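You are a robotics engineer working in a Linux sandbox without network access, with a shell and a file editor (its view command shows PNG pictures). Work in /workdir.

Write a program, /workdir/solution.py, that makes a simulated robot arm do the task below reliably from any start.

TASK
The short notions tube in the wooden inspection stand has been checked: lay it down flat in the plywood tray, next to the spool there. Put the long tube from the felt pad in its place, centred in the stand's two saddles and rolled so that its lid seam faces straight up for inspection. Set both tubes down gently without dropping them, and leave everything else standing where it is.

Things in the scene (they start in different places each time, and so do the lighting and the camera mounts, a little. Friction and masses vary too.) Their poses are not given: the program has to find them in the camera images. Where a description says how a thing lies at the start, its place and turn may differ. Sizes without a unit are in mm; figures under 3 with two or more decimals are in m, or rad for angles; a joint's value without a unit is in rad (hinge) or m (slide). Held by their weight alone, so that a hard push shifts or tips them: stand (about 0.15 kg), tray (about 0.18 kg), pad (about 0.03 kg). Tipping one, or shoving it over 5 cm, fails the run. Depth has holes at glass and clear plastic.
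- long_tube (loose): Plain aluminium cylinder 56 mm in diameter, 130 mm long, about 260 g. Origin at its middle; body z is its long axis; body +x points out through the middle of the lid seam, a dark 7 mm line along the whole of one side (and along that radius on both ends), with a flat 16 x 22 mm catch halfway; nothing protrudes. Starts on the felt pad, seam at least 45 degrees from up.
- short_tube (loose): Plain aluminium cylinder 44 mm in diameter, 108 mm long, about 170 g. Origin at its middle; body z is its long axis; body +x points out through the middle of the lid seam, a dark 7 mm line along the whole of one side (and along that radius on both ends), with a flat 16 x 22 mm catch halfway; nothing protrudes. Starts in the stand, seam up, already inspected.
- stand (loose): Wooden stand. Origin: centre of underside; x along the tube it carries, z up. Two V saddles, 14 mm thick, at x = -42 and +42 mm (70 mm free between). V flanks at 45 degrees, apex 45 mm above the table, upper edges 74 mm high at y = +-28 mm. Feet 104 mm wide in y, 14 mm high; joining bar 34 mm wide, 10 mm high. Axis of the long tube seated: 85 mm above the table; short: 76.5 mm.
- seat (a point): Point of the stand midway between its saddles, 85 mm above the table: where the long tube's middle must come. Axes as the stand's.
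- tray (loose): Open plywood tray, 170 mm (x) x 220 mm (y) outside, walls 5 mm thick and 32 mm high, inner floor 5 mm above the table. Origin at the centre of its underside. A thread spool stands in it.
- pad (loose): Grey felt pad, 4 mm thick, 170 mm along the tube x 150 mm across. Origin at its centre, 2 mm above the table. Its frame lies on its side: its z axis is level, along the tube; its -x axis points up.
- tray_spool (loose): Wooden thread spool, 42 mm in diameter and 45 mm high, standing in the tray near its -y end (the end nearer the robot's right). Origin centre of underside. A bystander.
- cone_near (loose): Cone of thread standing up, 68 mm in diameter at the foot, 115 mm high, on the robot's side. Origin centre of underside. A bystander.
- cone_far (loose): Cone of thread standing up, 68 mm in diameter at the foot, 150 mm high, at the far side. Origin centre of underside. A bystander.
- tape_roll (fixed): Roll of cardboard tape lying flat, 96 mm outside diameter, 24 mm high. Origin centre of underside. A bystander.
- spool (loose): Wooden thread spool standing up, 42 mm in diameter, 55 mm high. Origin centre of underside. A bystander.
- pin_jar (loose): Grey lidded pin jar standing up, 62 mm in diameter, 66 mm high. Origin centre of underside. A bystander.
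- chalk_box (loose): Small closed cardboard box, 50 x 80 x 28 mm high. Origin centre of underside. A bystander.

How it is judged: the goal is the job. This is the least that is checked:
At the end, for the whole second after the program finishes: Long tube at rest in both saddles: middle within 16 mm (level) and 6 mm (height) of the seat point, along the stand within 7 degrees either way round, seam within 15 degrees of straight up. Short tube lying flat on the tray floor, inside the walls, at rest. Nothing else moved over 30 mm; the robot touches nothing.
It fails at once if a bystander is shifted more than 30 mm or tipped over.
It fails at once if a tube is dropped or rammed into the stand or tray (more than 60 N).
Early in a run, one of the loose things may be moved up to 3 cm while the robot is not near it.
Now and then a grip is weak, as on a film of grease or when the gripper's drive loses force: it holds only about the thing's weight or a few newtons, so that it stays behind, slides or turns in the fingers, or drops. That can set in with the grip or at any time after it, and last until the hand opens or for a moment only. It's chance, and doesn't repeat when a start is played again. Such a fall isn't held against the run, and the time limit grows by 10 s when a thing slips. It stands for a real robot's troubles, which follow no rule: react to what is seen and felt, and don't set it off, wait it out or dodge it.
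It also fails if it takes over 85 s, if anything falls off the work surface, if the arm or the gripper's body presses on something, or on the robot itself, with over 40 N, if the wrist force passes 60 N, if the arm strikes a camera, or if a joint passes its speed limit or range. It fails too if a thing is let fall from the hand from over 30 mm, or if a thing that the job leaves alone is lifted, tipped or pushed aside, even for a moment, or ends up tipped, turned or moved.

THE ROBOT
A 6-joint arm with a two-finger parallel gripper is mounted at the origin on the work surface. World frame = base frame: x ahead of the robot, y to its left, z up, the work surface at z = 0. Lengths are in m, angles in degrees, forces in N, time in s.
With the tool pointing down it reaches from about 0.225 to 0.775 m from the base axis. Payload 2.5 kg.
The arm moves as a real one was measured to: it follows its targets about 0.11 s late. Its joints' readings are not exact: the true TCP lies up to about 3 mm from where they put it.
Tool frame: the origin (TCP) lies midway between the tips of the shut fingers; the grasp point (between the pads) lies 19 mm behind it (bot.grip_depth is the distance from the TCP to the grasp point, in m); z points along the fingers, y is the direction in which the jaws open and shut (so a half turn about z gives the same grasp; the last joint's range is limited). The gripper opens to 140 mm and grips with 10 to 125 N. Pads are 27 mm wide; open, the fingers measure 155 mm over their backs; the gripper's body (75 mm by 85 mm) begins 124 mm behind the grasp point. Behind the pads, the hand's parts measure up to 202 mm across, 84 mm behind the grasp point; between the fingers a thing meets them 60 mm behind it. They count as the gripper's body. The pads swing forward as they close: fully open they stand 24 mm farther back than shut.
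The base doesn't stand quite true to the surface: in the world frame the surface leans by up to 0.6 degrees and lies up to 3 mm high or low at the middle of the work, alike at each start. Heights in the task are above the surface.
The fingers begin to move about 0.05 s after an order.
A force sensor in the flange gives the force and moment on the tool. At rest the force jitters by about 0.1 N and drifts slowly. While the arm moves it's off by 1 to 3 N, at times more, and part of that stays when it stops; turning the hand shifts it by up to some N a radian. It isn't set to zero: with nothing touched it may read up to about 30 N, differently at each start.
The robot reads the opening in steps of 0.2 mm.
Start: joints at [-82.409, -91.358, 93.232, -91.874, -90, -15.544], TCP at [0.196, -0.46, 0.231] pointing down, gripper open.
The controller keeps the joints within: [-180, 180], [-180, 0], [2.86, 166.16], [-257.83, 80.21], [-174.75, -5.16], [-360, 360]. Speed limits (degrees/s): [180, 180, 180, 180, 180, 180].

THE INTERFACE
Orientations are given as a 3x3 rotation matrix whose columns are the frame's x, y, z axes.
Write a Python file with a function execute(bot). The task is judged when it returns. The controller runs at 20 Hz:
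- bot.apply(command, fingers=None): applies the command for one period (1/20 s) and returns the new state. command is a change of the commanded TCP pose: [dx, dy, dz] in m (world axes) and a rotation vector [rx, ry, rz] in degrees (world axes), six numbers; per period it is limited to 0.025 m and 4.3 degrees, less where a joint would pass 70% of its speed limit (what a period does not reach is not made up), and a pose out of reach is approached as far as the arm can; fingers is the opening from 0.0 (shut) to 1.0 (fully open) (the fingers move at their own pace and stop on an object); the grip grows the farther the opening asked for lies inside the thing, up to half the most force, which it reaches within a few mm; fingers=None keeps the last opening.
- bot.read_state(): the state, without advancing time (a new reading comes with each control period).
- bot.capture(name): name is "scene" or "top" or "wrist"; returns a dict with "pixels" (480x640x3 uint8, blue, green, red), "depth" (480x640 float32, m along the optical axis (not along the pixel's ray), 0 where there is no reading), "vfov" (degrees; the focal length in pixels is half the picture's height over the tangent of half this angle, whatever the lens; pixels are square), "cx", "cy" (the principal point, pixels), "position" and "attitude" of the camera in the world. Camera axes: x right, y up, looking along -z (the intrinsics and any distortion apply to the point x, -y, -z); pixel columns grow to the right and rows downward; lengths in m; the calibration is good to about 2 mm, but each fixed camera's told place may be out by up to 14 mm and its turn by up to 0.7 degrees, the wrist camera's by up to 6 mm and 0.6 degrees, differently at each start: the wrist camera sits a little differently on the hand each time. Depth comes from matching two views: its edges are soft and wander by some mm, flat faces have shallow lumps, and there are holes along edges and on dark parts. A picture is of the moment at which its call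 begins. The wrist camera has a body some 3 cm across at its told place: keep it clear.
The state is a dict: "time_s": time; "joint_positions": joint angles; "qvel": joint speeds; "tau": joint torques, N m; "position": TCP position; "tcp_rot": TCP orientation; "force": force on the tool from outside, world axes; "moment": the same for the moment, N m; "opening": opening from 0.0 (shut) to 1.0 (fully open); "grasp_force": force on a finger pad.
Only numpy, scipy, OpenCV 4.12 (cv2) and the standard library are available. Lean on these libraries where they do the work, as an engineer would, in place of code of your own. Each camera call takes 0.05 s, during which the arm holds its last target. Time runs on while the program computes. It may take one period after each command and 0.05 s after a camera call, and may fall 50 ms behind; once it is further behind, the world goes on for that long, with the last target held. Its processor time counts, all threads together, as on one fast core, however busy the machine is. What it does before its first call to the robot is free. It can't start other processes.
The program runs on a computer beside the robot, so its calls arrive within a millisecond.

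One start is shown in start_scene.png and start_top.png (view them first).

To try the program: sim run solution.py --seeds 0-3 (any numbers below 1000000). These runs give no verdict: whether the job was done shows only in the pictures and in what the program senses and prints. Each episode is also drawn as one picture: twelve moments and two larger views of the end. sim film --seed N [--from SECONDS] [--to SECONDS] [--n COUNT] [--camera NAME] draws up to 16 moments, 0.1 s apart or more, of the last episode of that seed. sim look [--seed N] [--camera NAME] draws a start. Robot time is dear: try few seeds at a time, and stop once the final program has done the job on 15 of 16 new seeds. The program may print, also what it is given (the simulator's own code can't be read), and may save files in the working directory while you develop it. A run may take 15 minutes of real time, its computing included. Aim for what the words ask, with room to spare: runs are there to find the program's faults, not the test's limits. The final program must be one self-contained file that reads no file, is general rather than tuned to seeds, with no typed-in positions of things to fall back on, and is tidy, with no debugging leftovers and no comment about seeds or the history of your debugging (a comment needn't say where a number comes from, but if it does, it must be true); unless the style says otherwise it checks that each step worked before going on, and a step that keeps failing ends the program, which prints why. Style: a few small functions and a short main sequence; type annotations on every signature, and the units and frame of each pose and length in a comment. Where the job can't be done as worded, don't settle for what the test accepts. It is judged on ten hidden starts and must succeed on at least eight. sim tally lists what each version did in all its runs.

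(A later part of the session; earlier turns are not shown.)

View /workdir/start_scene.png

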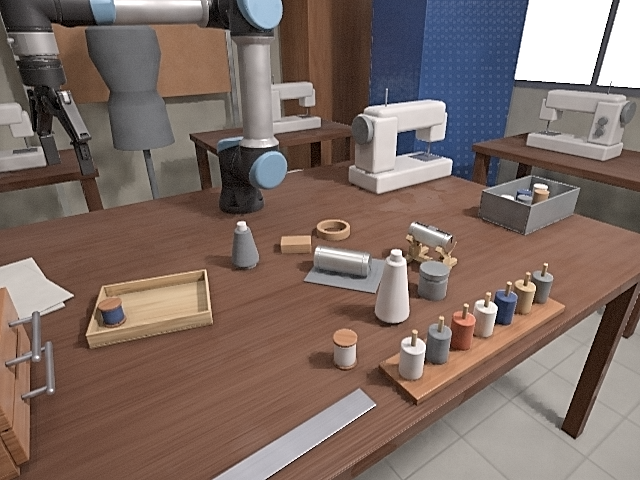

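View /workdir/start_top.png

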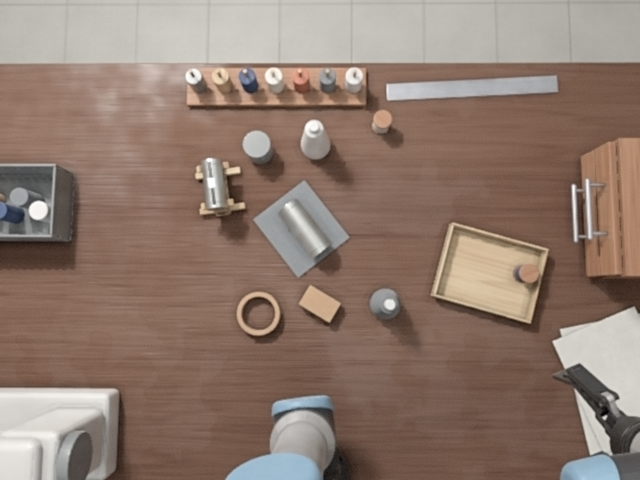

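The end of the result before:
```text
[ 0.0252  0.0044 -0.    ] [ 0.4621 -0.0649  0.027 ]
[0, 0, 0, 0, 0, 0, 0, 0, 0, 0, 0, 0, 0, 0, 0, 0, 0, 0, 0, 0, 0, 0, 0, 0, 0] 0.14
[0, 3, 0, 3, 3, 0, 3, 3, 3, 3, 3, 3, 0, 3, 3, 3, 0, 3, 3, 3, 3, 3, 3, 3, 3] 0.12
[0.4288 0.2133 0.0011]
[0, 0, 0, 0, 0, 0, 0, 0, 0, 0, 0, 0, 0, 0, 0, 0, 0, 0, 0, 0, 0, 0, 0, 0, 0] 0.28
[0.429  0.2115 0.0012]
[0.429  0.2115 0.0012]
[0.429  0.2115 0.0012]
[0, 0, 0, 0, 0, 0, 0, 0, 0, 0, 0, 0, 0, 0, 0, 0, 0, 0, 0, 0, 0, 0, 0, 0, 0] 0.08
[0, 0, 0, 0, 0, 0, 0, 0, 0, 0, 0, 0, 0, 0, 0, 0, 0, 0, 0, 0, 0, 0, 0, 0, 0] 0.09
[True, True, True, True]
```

```bash
cd /workdir; sed -i '/DBG/d' solution.py; awk 'length>120' solution.py; sim run solution.py --seeds 110 | grep -v drawn;  sim run solution.py --seeds 115 | grep -v drawn
```

```text
seed 110: ran (55.18 s, 2.38 s of it while the program computed)
  peaks (forces smoothed over 0.04 s; joint_speed as a share of its limit): {'wrist_N': 8.21, 'joint_speed': 0.55}
  printed:
     15.1 s  checked: the short tube flat in the tray
     16.7 s  the seam is 164 degrees from up
     32.5 s  the seam is 101 degrees from up
     44.1 s  the seam is 13 degrees from up
     53.8 s  the seam is -1 degrees from up
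     53.8 s  checked: the long tube in the saddles, seam up
1 run
seed 115: ran (55.48 s, 2.12 s of it while the program computed)
  peaks (forces smoothed over 0.04 s; joint_speed as a share of its limit): {'wrist_N': 9.04, 'joint_speed': 0.55}
  printed:
     17.9 s  checked: the short tube flat in the tray
     19.6 s  the seam is -144 degrees from up
     32.8 s  the seam is -120 degrees from up
     43.4 s  the seam is -62 degrees from up
     54.1 s  the seam is -2 degrees from up
     54.1 s  checked: the long tube in the saddles, seam up
1 run
```

```bash
cd /workdir; sim run solution.py --seeds 200-207 | grep -v drawn
```

```text
seed 200: ran (45.08 s, 1.83 s of it while the program computed)
  peaks (forces smoothed over 0.04 s; joint_speed as a share of its limit): {'wrist_N': 9.84, 'joint_speed': 0.54}
  printed:
     16.7 s  checked: the short tube flat in the tray
     18.6 s  the seam is 87 degrees from up
     34.1 s  the seam is 18 degrees from up
     43.7 s  the seam is 1 degrees from up
     43.7 s  checked: the long tube in the saddles, seam up
seed 201: ran (45.61 s, 1.41 s of it while the program computed)
  peaks (forces smoothed over 0.04 s; joint_speed as a share of its limit): {'wrist_N': 9.7, 'joint_speed': 0.53}
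  printed:
     18.3 s  checked: the short tube flat in the tray
     20.2 s  the seam is -102 degrees from up
     34.2 s  the seam is -36 degrees from up
     44.2 s  the seam is -1 degrees from up
     44.2 s  checked: the long tube in the saddles, seam up
seed 202: ran (46.98 s, 1.58 s of it while the program computed)
  peaks (forces smoothed over 0.04 s; joint_speed as a share of its limit): {'wrist_N': 6.63, 'joint_speed': 0.53}
  printed:
     19.0 s  checked: the short tube flat in the tray
     20.5 s  the seam is 87 degrees from up
     35.6 s  the seam is 37 degrees from up
     45.6 s  the seam is 1 degrees from up
     45.6 s  checked: the long tube in the saddles, seam up
seed 203: ran (35.88 s, 1.32 s of it while the program computed)
  peaks (forces smoothed over 0.04 s; joint_speed as a share of its limit): {'wrist_N': 6.97, 'joint_speed': 0.53}
  printed:
     18.7 s  checked: the short tube flat in the tray
     20.7 s  the seam is -53 degrees from up
     34.5 s  the seam is -2 degrees from up
     34.5 s  checked: the long tube in the saddles, seam up
seed 204: ran (43.96 s, 1.51 s of it while the program computed)
  peaks (forces smoothed over 0.04 s; joint_speed as a share of its limit): {'wrist_N': 8.32, 'joint_speed': 0.54}
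  printed:
     16.7 s  checked: the short tube flat in the tray
     18.3 s  the seam is -96 degrees from up
     32.6 s  the seam is -30 degrees from up
     42.6 s  the seam is -1 degrees from up
     42.6 s  checked: the long tube in the saddles, seam up
seed 205: ran (55.55 s, 1.95 s of it while the program computed)
  peaks (forces smoothed over 0.04 s; joint_speed as a share of its limit): {'wrist_N': 6.34, 'joint_speed': 0.55}
  printed:
     15.8 s  checked: the short tube flat in the tray
     17.8 s  the seam is 166 degrees from up
     32.9 s  the seam is 116 degrees from up
     44.1 s  the seam is 38 degrees from up
     54.1 s  the seam is 1 degrees from up
     54.1 s  checked: the long tube in the saddles, seam up
seed 206: ran (44.09 s, 1.64 s of it while the program computed)
  peaks (forces smoothed over 0.04 s; joint_speed as a share of its limit): {'wrist_N': 9.02, 'joint_speed': 0.55}
  printed:
     16.8 s  checked: the short tube flat in the tray
     18.4 s  the seam is 95 degrees from up
     32.9 s  the seam is 29 degrees from up
     42.7 s  the seam is 1 degrees from up
     42.7 s  checked: the long tube in the saddles, seam up
seed 207: ran (34.25 s, 1.35 s of it while the program computed)
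  peaks (forces smoothed over 0.04 s; joint_speed as a share of its limit): {'wrist_N': 7.36, 'joint_speed': 0.53}
  printed:
     16.9 s  checked: the short tube flat in the tray
     19.0 s  the seam is 43 degrees from up
     32.9 s  the seam is 3 degrees from up
     32.9 s  checked: the long tube in the saddles, seam up
8 run
```

```bash
cd /workdir; sim run solution.py --seeds 208-215 | grep -v drawn; python3 - <<'E'
import cv2,glob,numpy as np
for k,r in enumerate((range(200,208),range(208,216))):
    rows=[]
    for s in r:
        im=cv2.imread(sorted(glob.glob(f'pics/film_*_{s}.png'))[-1])
        t=np.hstack([cv2.resize(im[:225,:300],None,fx=1.5,fy=1.5)[:337],cv2.resize(im[450:675,900:],None,fx=1.5,fy=1.5)[:337],im[760:1097,200:420],im[720:1057,690:1130]])
        rows.append(t[40:300])
    cv2.imwrite(f'e{k}.png',np.vstack(rows))
E
sim tally | tail -20; grep -nE "DBG|seed|open\(" solution.py; wc -l solution.py
```

View /workdir/e0.png

View /workdir/e1.png

```text
seed 208: ran (45.98 s, 1.68 s of it while the program computed)
  peaks (forces smoothed over 0.04 s; joint_speed as a share of its limit): {'wrist_N': 8.94, 'joint_speed': 0.54}
  printed:
     18.6 s  checked: the short tube flat in the tray
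     20.5 s  the seam is 104 degrees from up
     34.6 s  the seam is 37 degrees from up
     44.6 s  the seam is 1 degrees from up
     44.6 s  checked: the long tube in the saddles, seam up
seed 209: ran (42.4 s, 1.55 s of it while the program computed)
  peaks (forces smoothed over 0.04 s; joint_speed as a share of its limit): {'wrist_N': 8.89, 'joint_speed': 0.55}
  printed:
     15.7 s  checked: the short tube flat in the tray
     17.6 s  the seam is -107 degrees from up
     31.6 s  the seam is -43 degrees from up
     41.0 s  the seam is -2 degrees from up
     41.0 s  checked: the long tube in the saddles, seam up
seed 210: ran (44.23 s, 1.63 s of it while the program computed)
  peaks (forces smoothed over 0.04 s; joint_speed as a share of its limit): {'wrist_N': 6.95, 'joint_speed': 0.55}
  printed:
     16.7 s  checked: the short tube flat in the tray
     18.7 s  the seam is -117 degrees from up
     32.6 s  the seam is -53 degrees from up
     42.9 s  the seam is -3 degrees from up
     42.9 s  checked: the long tube in the saddles, seam up
seed 211: ran (35.93 s, 1.38 s of it while the program computed)
  peaks (forces smoothed over 0.04 s; joint_speed as a share of its limit): {'wrist_N': 8.94, 'joint_speed': 0.53}
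  printed:
     17.3 s  checked: the short tube flat in the tray
     19.2 s  the seam is 53 degrees from up
     34.6 s  the seam is 4 degrees from up
     34.6 s  checked: the long tube in the saddles, seam up
seed 212: ran (57.7 s, 1.85 s of it while the program computed)
  peaks (forces smoothed over 0.04 s; joint_speed as a share of its limit): {'wrist_N': 8.46, 'joint_speed': 0.55}
  printed:
     18.6 s  checked: the short tube flat in the tray
     20.4 s  the seam is -175 degrees from up
     35.1 s  the seam is -110 degrees from up
     46.7 s  the seam is -14 degrees from up
     56.3 s  the seam is 0 degrees from up
     56.3 s  checked: the long tube in the saddles, seam up
seed 213: ran (45.66 s, 1.66 s of it while the program computed)
  peaks (forces smoothed over 0.04 s; joint_speed as a share of its limit): {'wrist_N': 10.05, 'joint_speed': 0.54}
  printed:
     16.0 s  checked: the short tube flat in the tray
     17.8 s  the seam is 143 degrees from up
     33.1 s  the seam is 77 degrees from up
     44.3 s  the seam is 0 degrees from up
     44.3 s  checked: the long tube in the saddles, seam up
seed 214: ran (50.37 s, 1.97 s of it while the program computed)
  peaks (forces smoothed over 0.04 s; joint_speed as a share of its limit): {'wrist_N': 21.44, 'joint_speed': 0.5}
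  printed:
      7.6 s  the short tube slipped out of the fingers
     23.1 s  checked: the short tube flat in the tray
     25.1 s  the seam is 81 degrees from up
     39.4 s  the seam is 16 degrees from up
     49.0 s  the seam is 0 degrees from up
     49.0 s  checked: the long tube in the saddles, seam up
seed 215: ran (34.85 s, 1.25 s of it while the program computed)
  peaks (forces smoothed over 0.04 s; joint_speed as a share of its limit): {'wrist_N': 5.69, 'joint_speed': 0.53}
  printed:
     16.9 s  checked: the short tube flat in the tray
     18.7 s  the seam is -51 degrees from up
     33.4 s  the seam is -1 degrees from up
     33.4 s  checked: the long tube in the saddles, seam up
8 run
version 1, grab.py: 6 runs, on seeds 1-6; peak wrist force 0 N, highest fall 0 mm, largest shift of a thing to be left alone 0 mm
version 2, look.py: 3 runs, on seeds 1-3; peak wrist force 3 N, highest fall 0 mm, largest shift of a thing to be left alone 0 mm
version 3, look.py: 4 runs, on seeds 1-4; peak wrist force 3 N, highest fall 0 mm, largest shift of a thing to be left alone 0 mm
version 4, dev.py: 2 runs, on seeds 3-4; peak wrist force 10 N, highest fall 0 mm, largest shift of a thing to be left alone 0 mm
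version 5, dev.py: 9 runs, on seeds 1,3,10-15; peak wrist force 11 N, highest fall 0 mm, largest shift of a thing to be left alone 0 mm
version 6, drop.py: 4 runs, on seeds 10-11,15; peak wrist force 33 N, highest fall 156 mm, largest shift of a thing to be left alone 76 mm
version 7, solution.py: 16 runs, on seeds 100-115; peak wrist force 12 N, highest fall 0 mm, largest shift of a thing to be left alone 0 mm
version 8, brief.py: 2 runs, on seeds 110,115; peak wrist force 9 N, highest fall 0 mm, largest shift of a thing to be left alone 0 mm
version 9, solution.py as it stands: 18 runs, on seeds 110,115,200-215; peak wrist force 21 N, highest fall 0 mm, largest shift of a thing to be left alone 0 mm
985 solution.py
```

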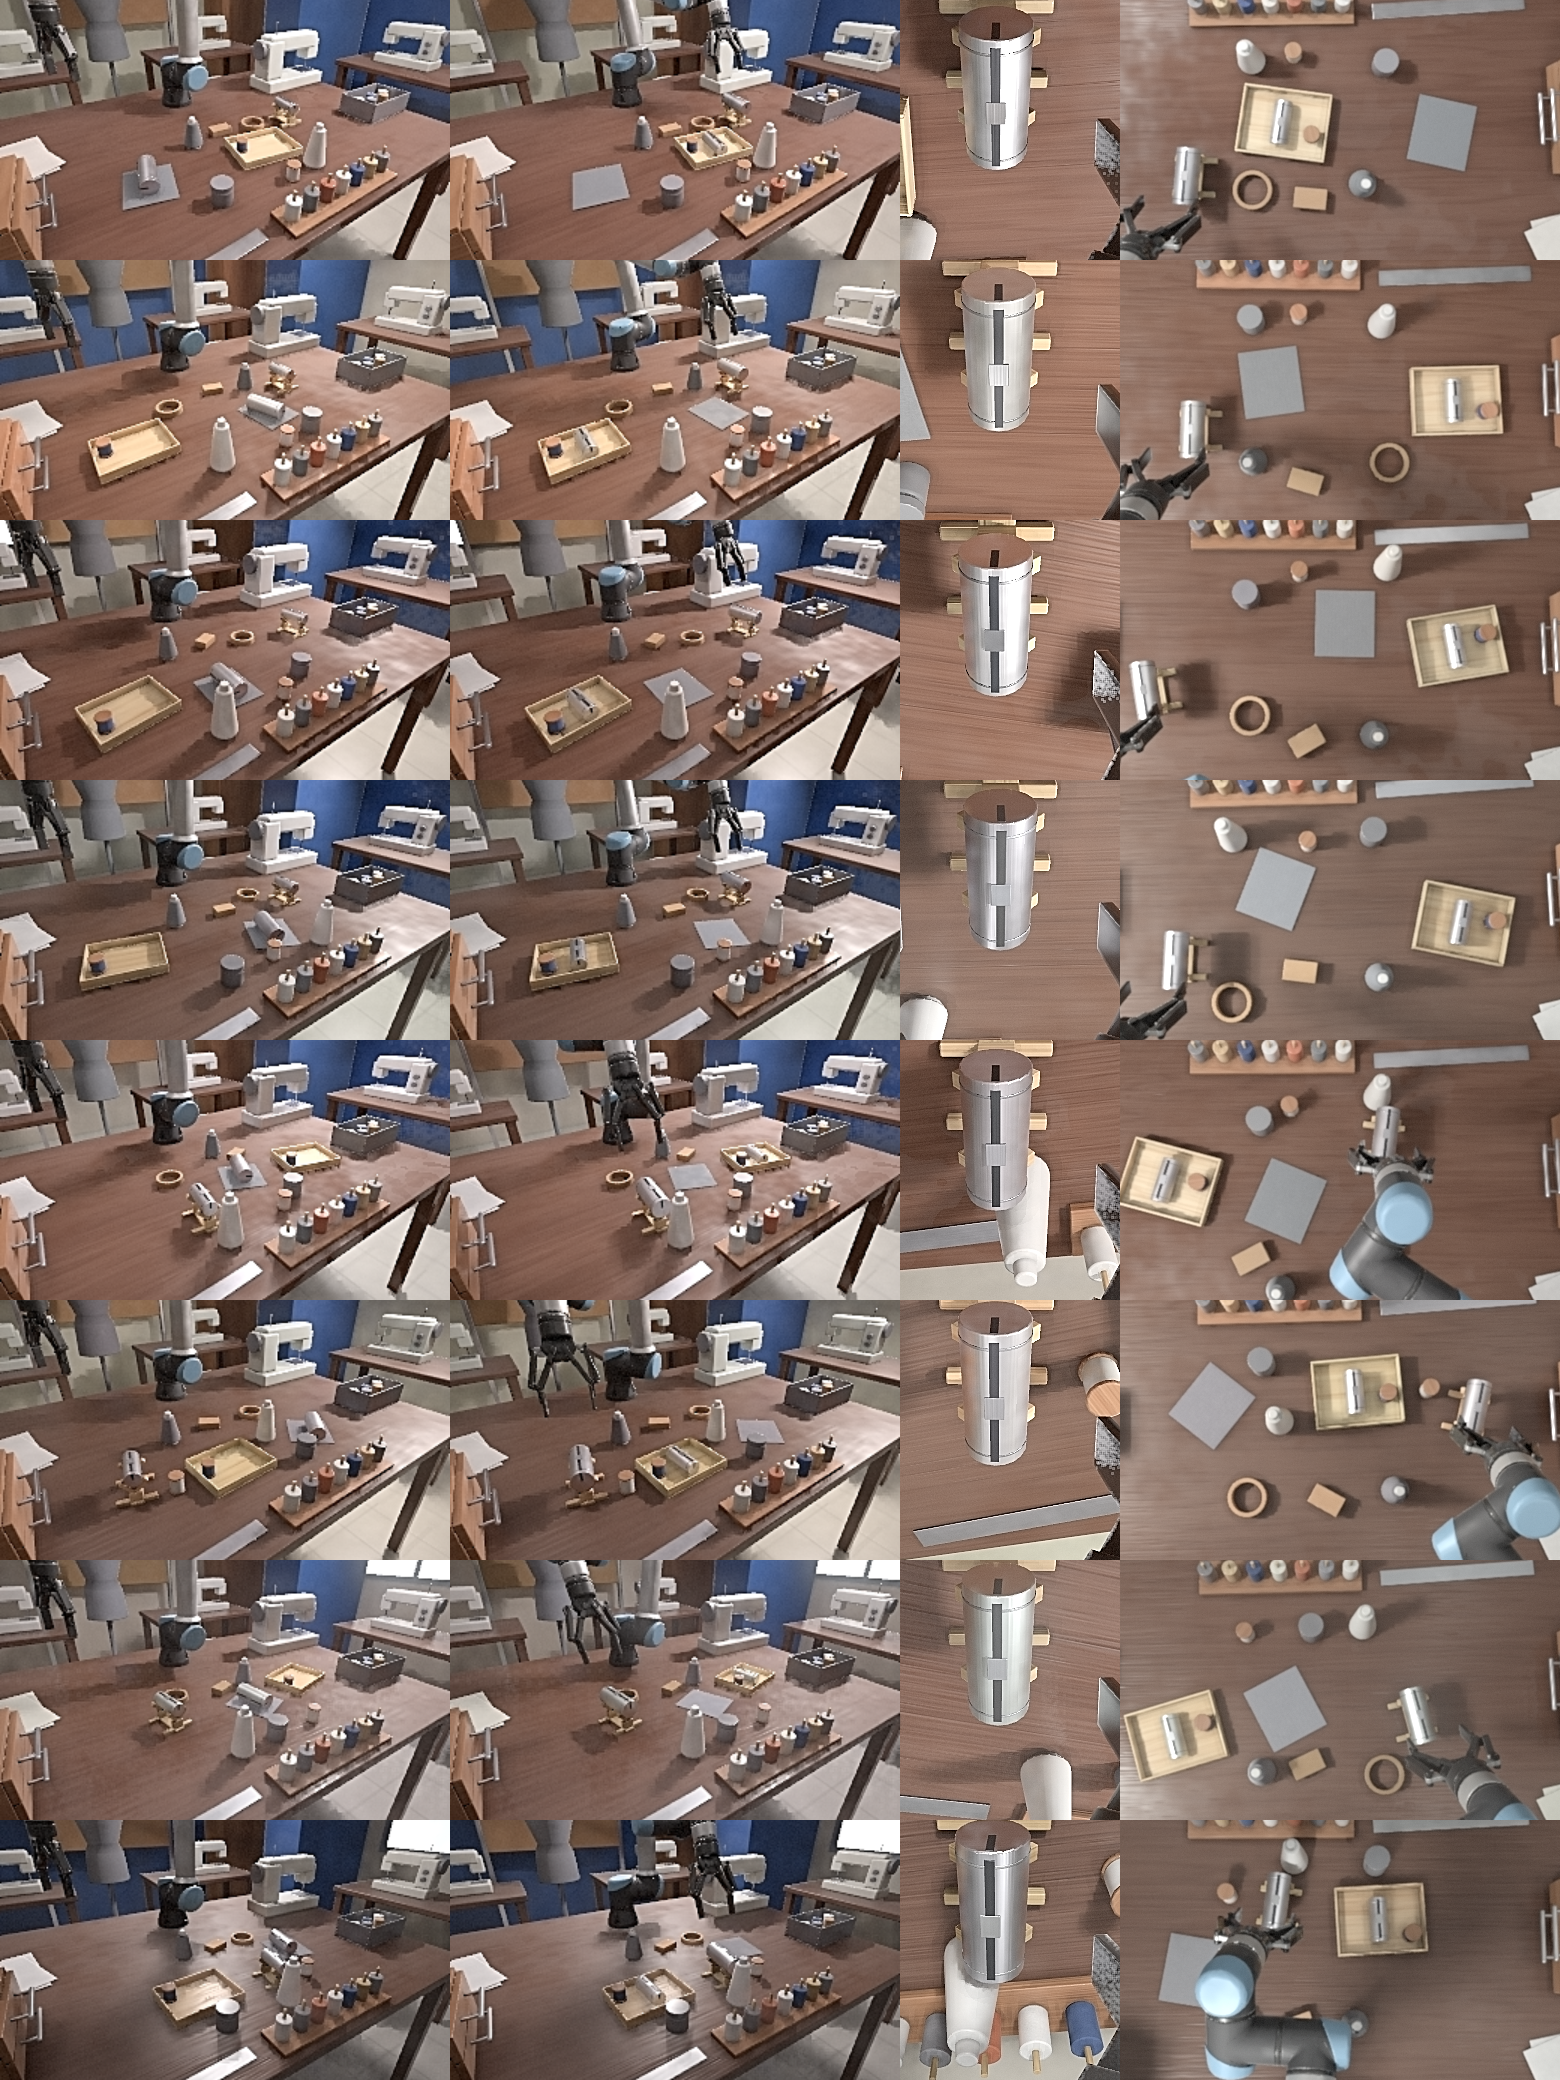

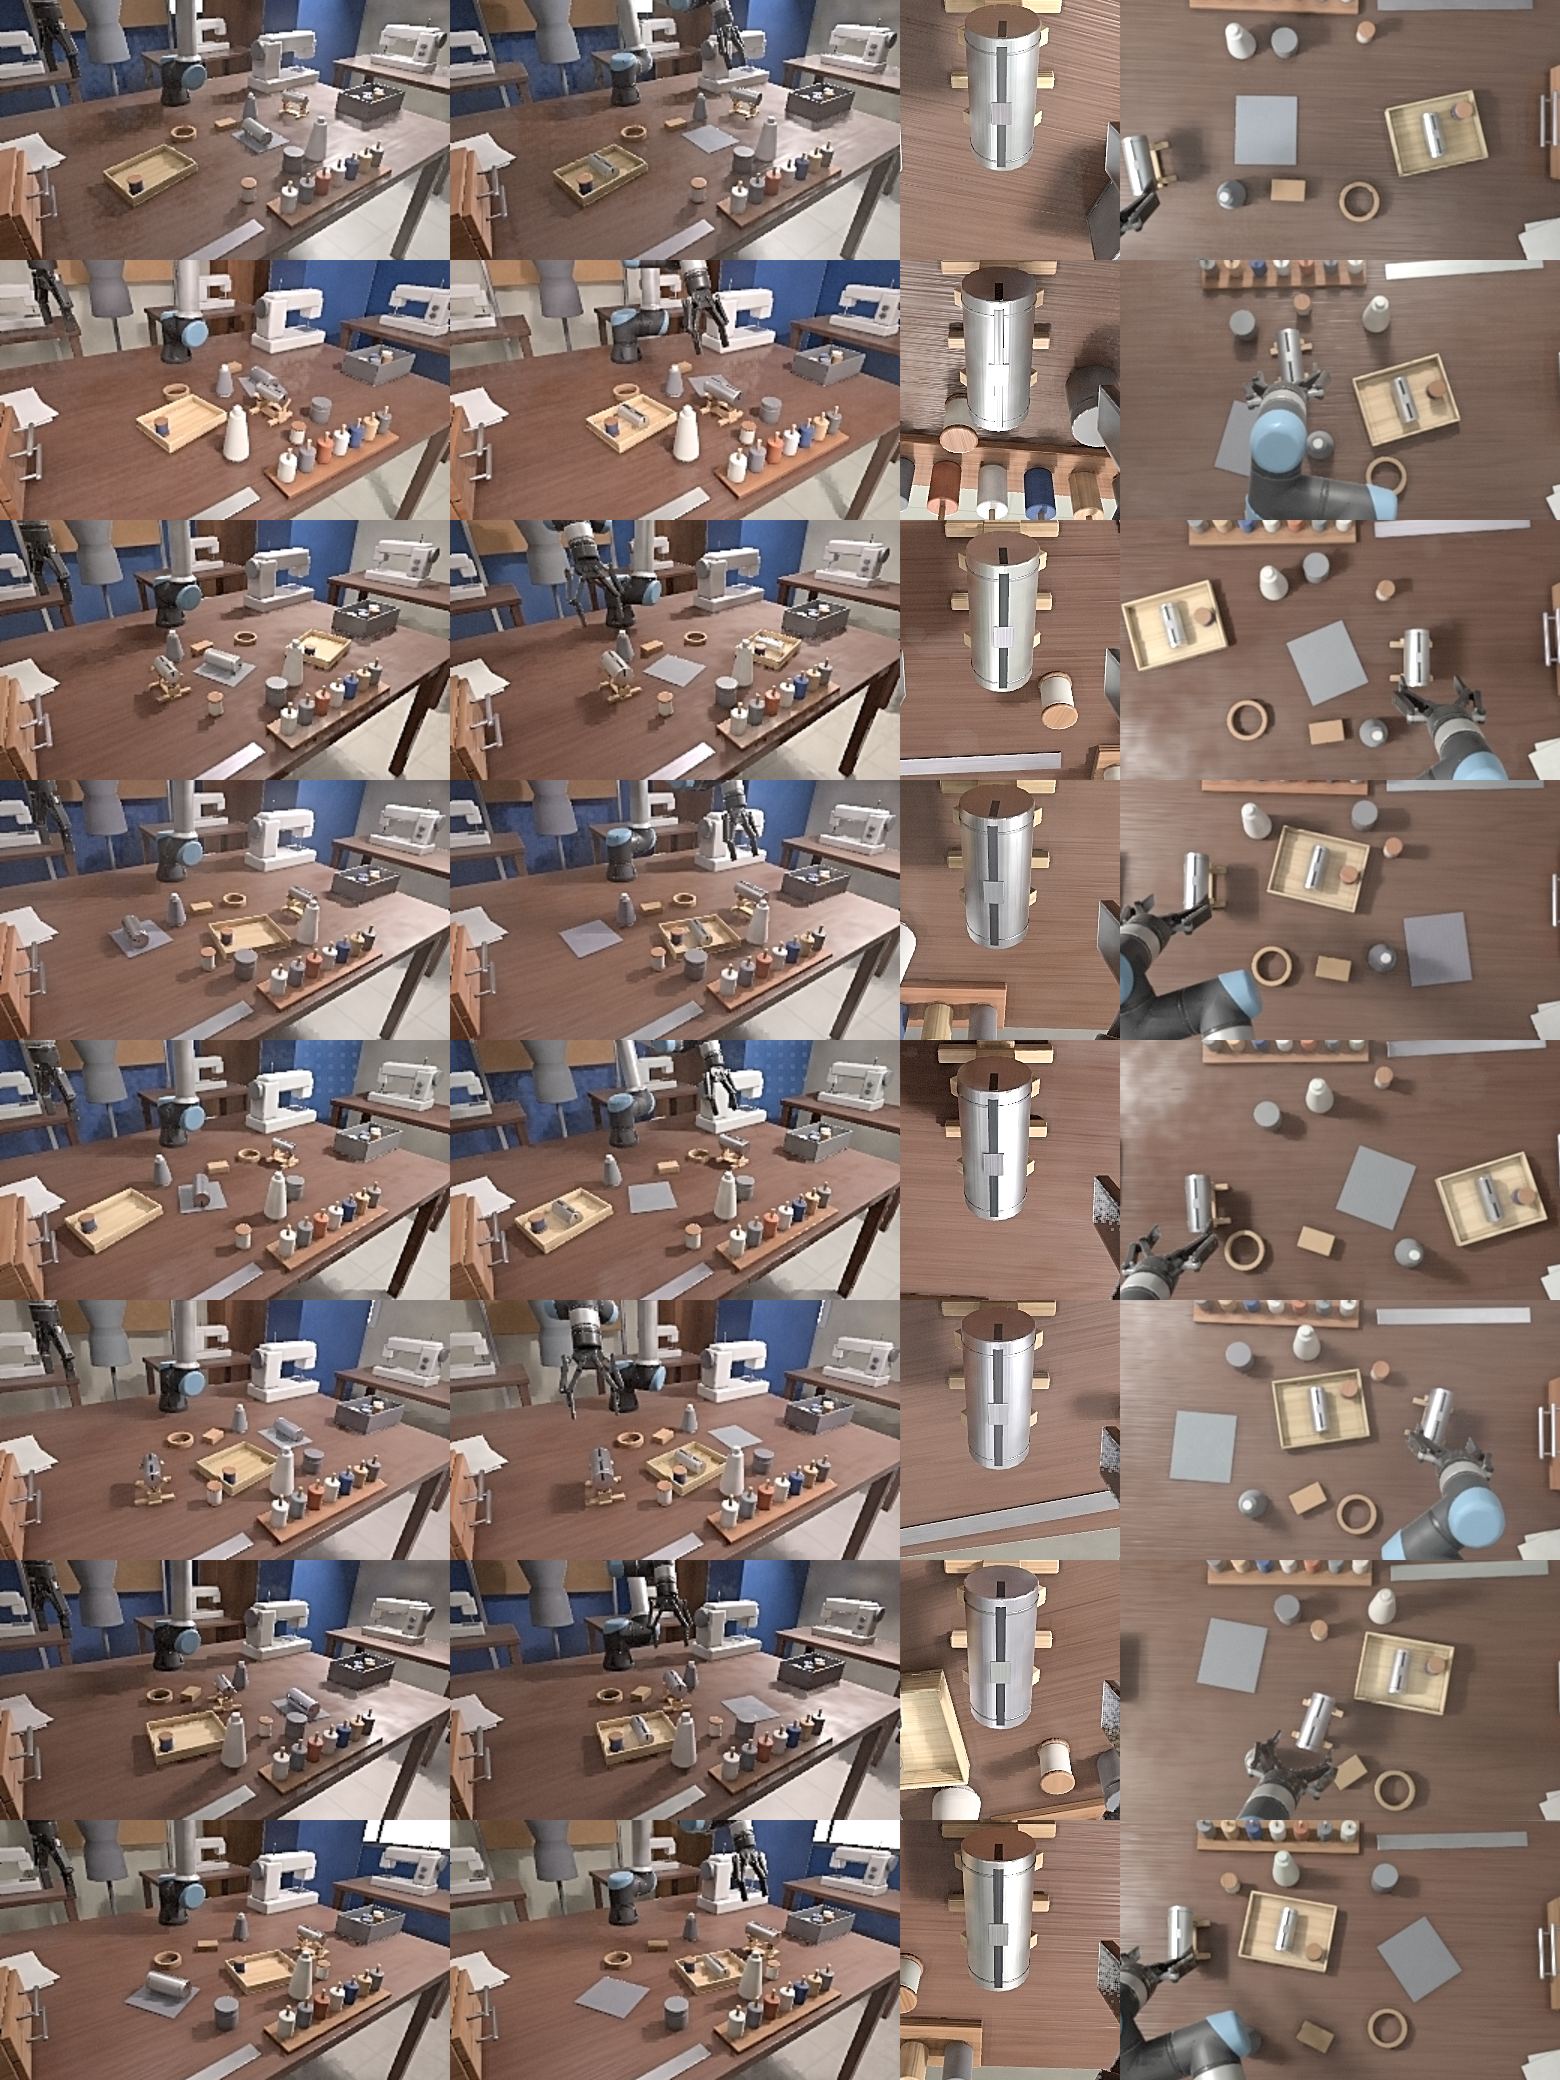

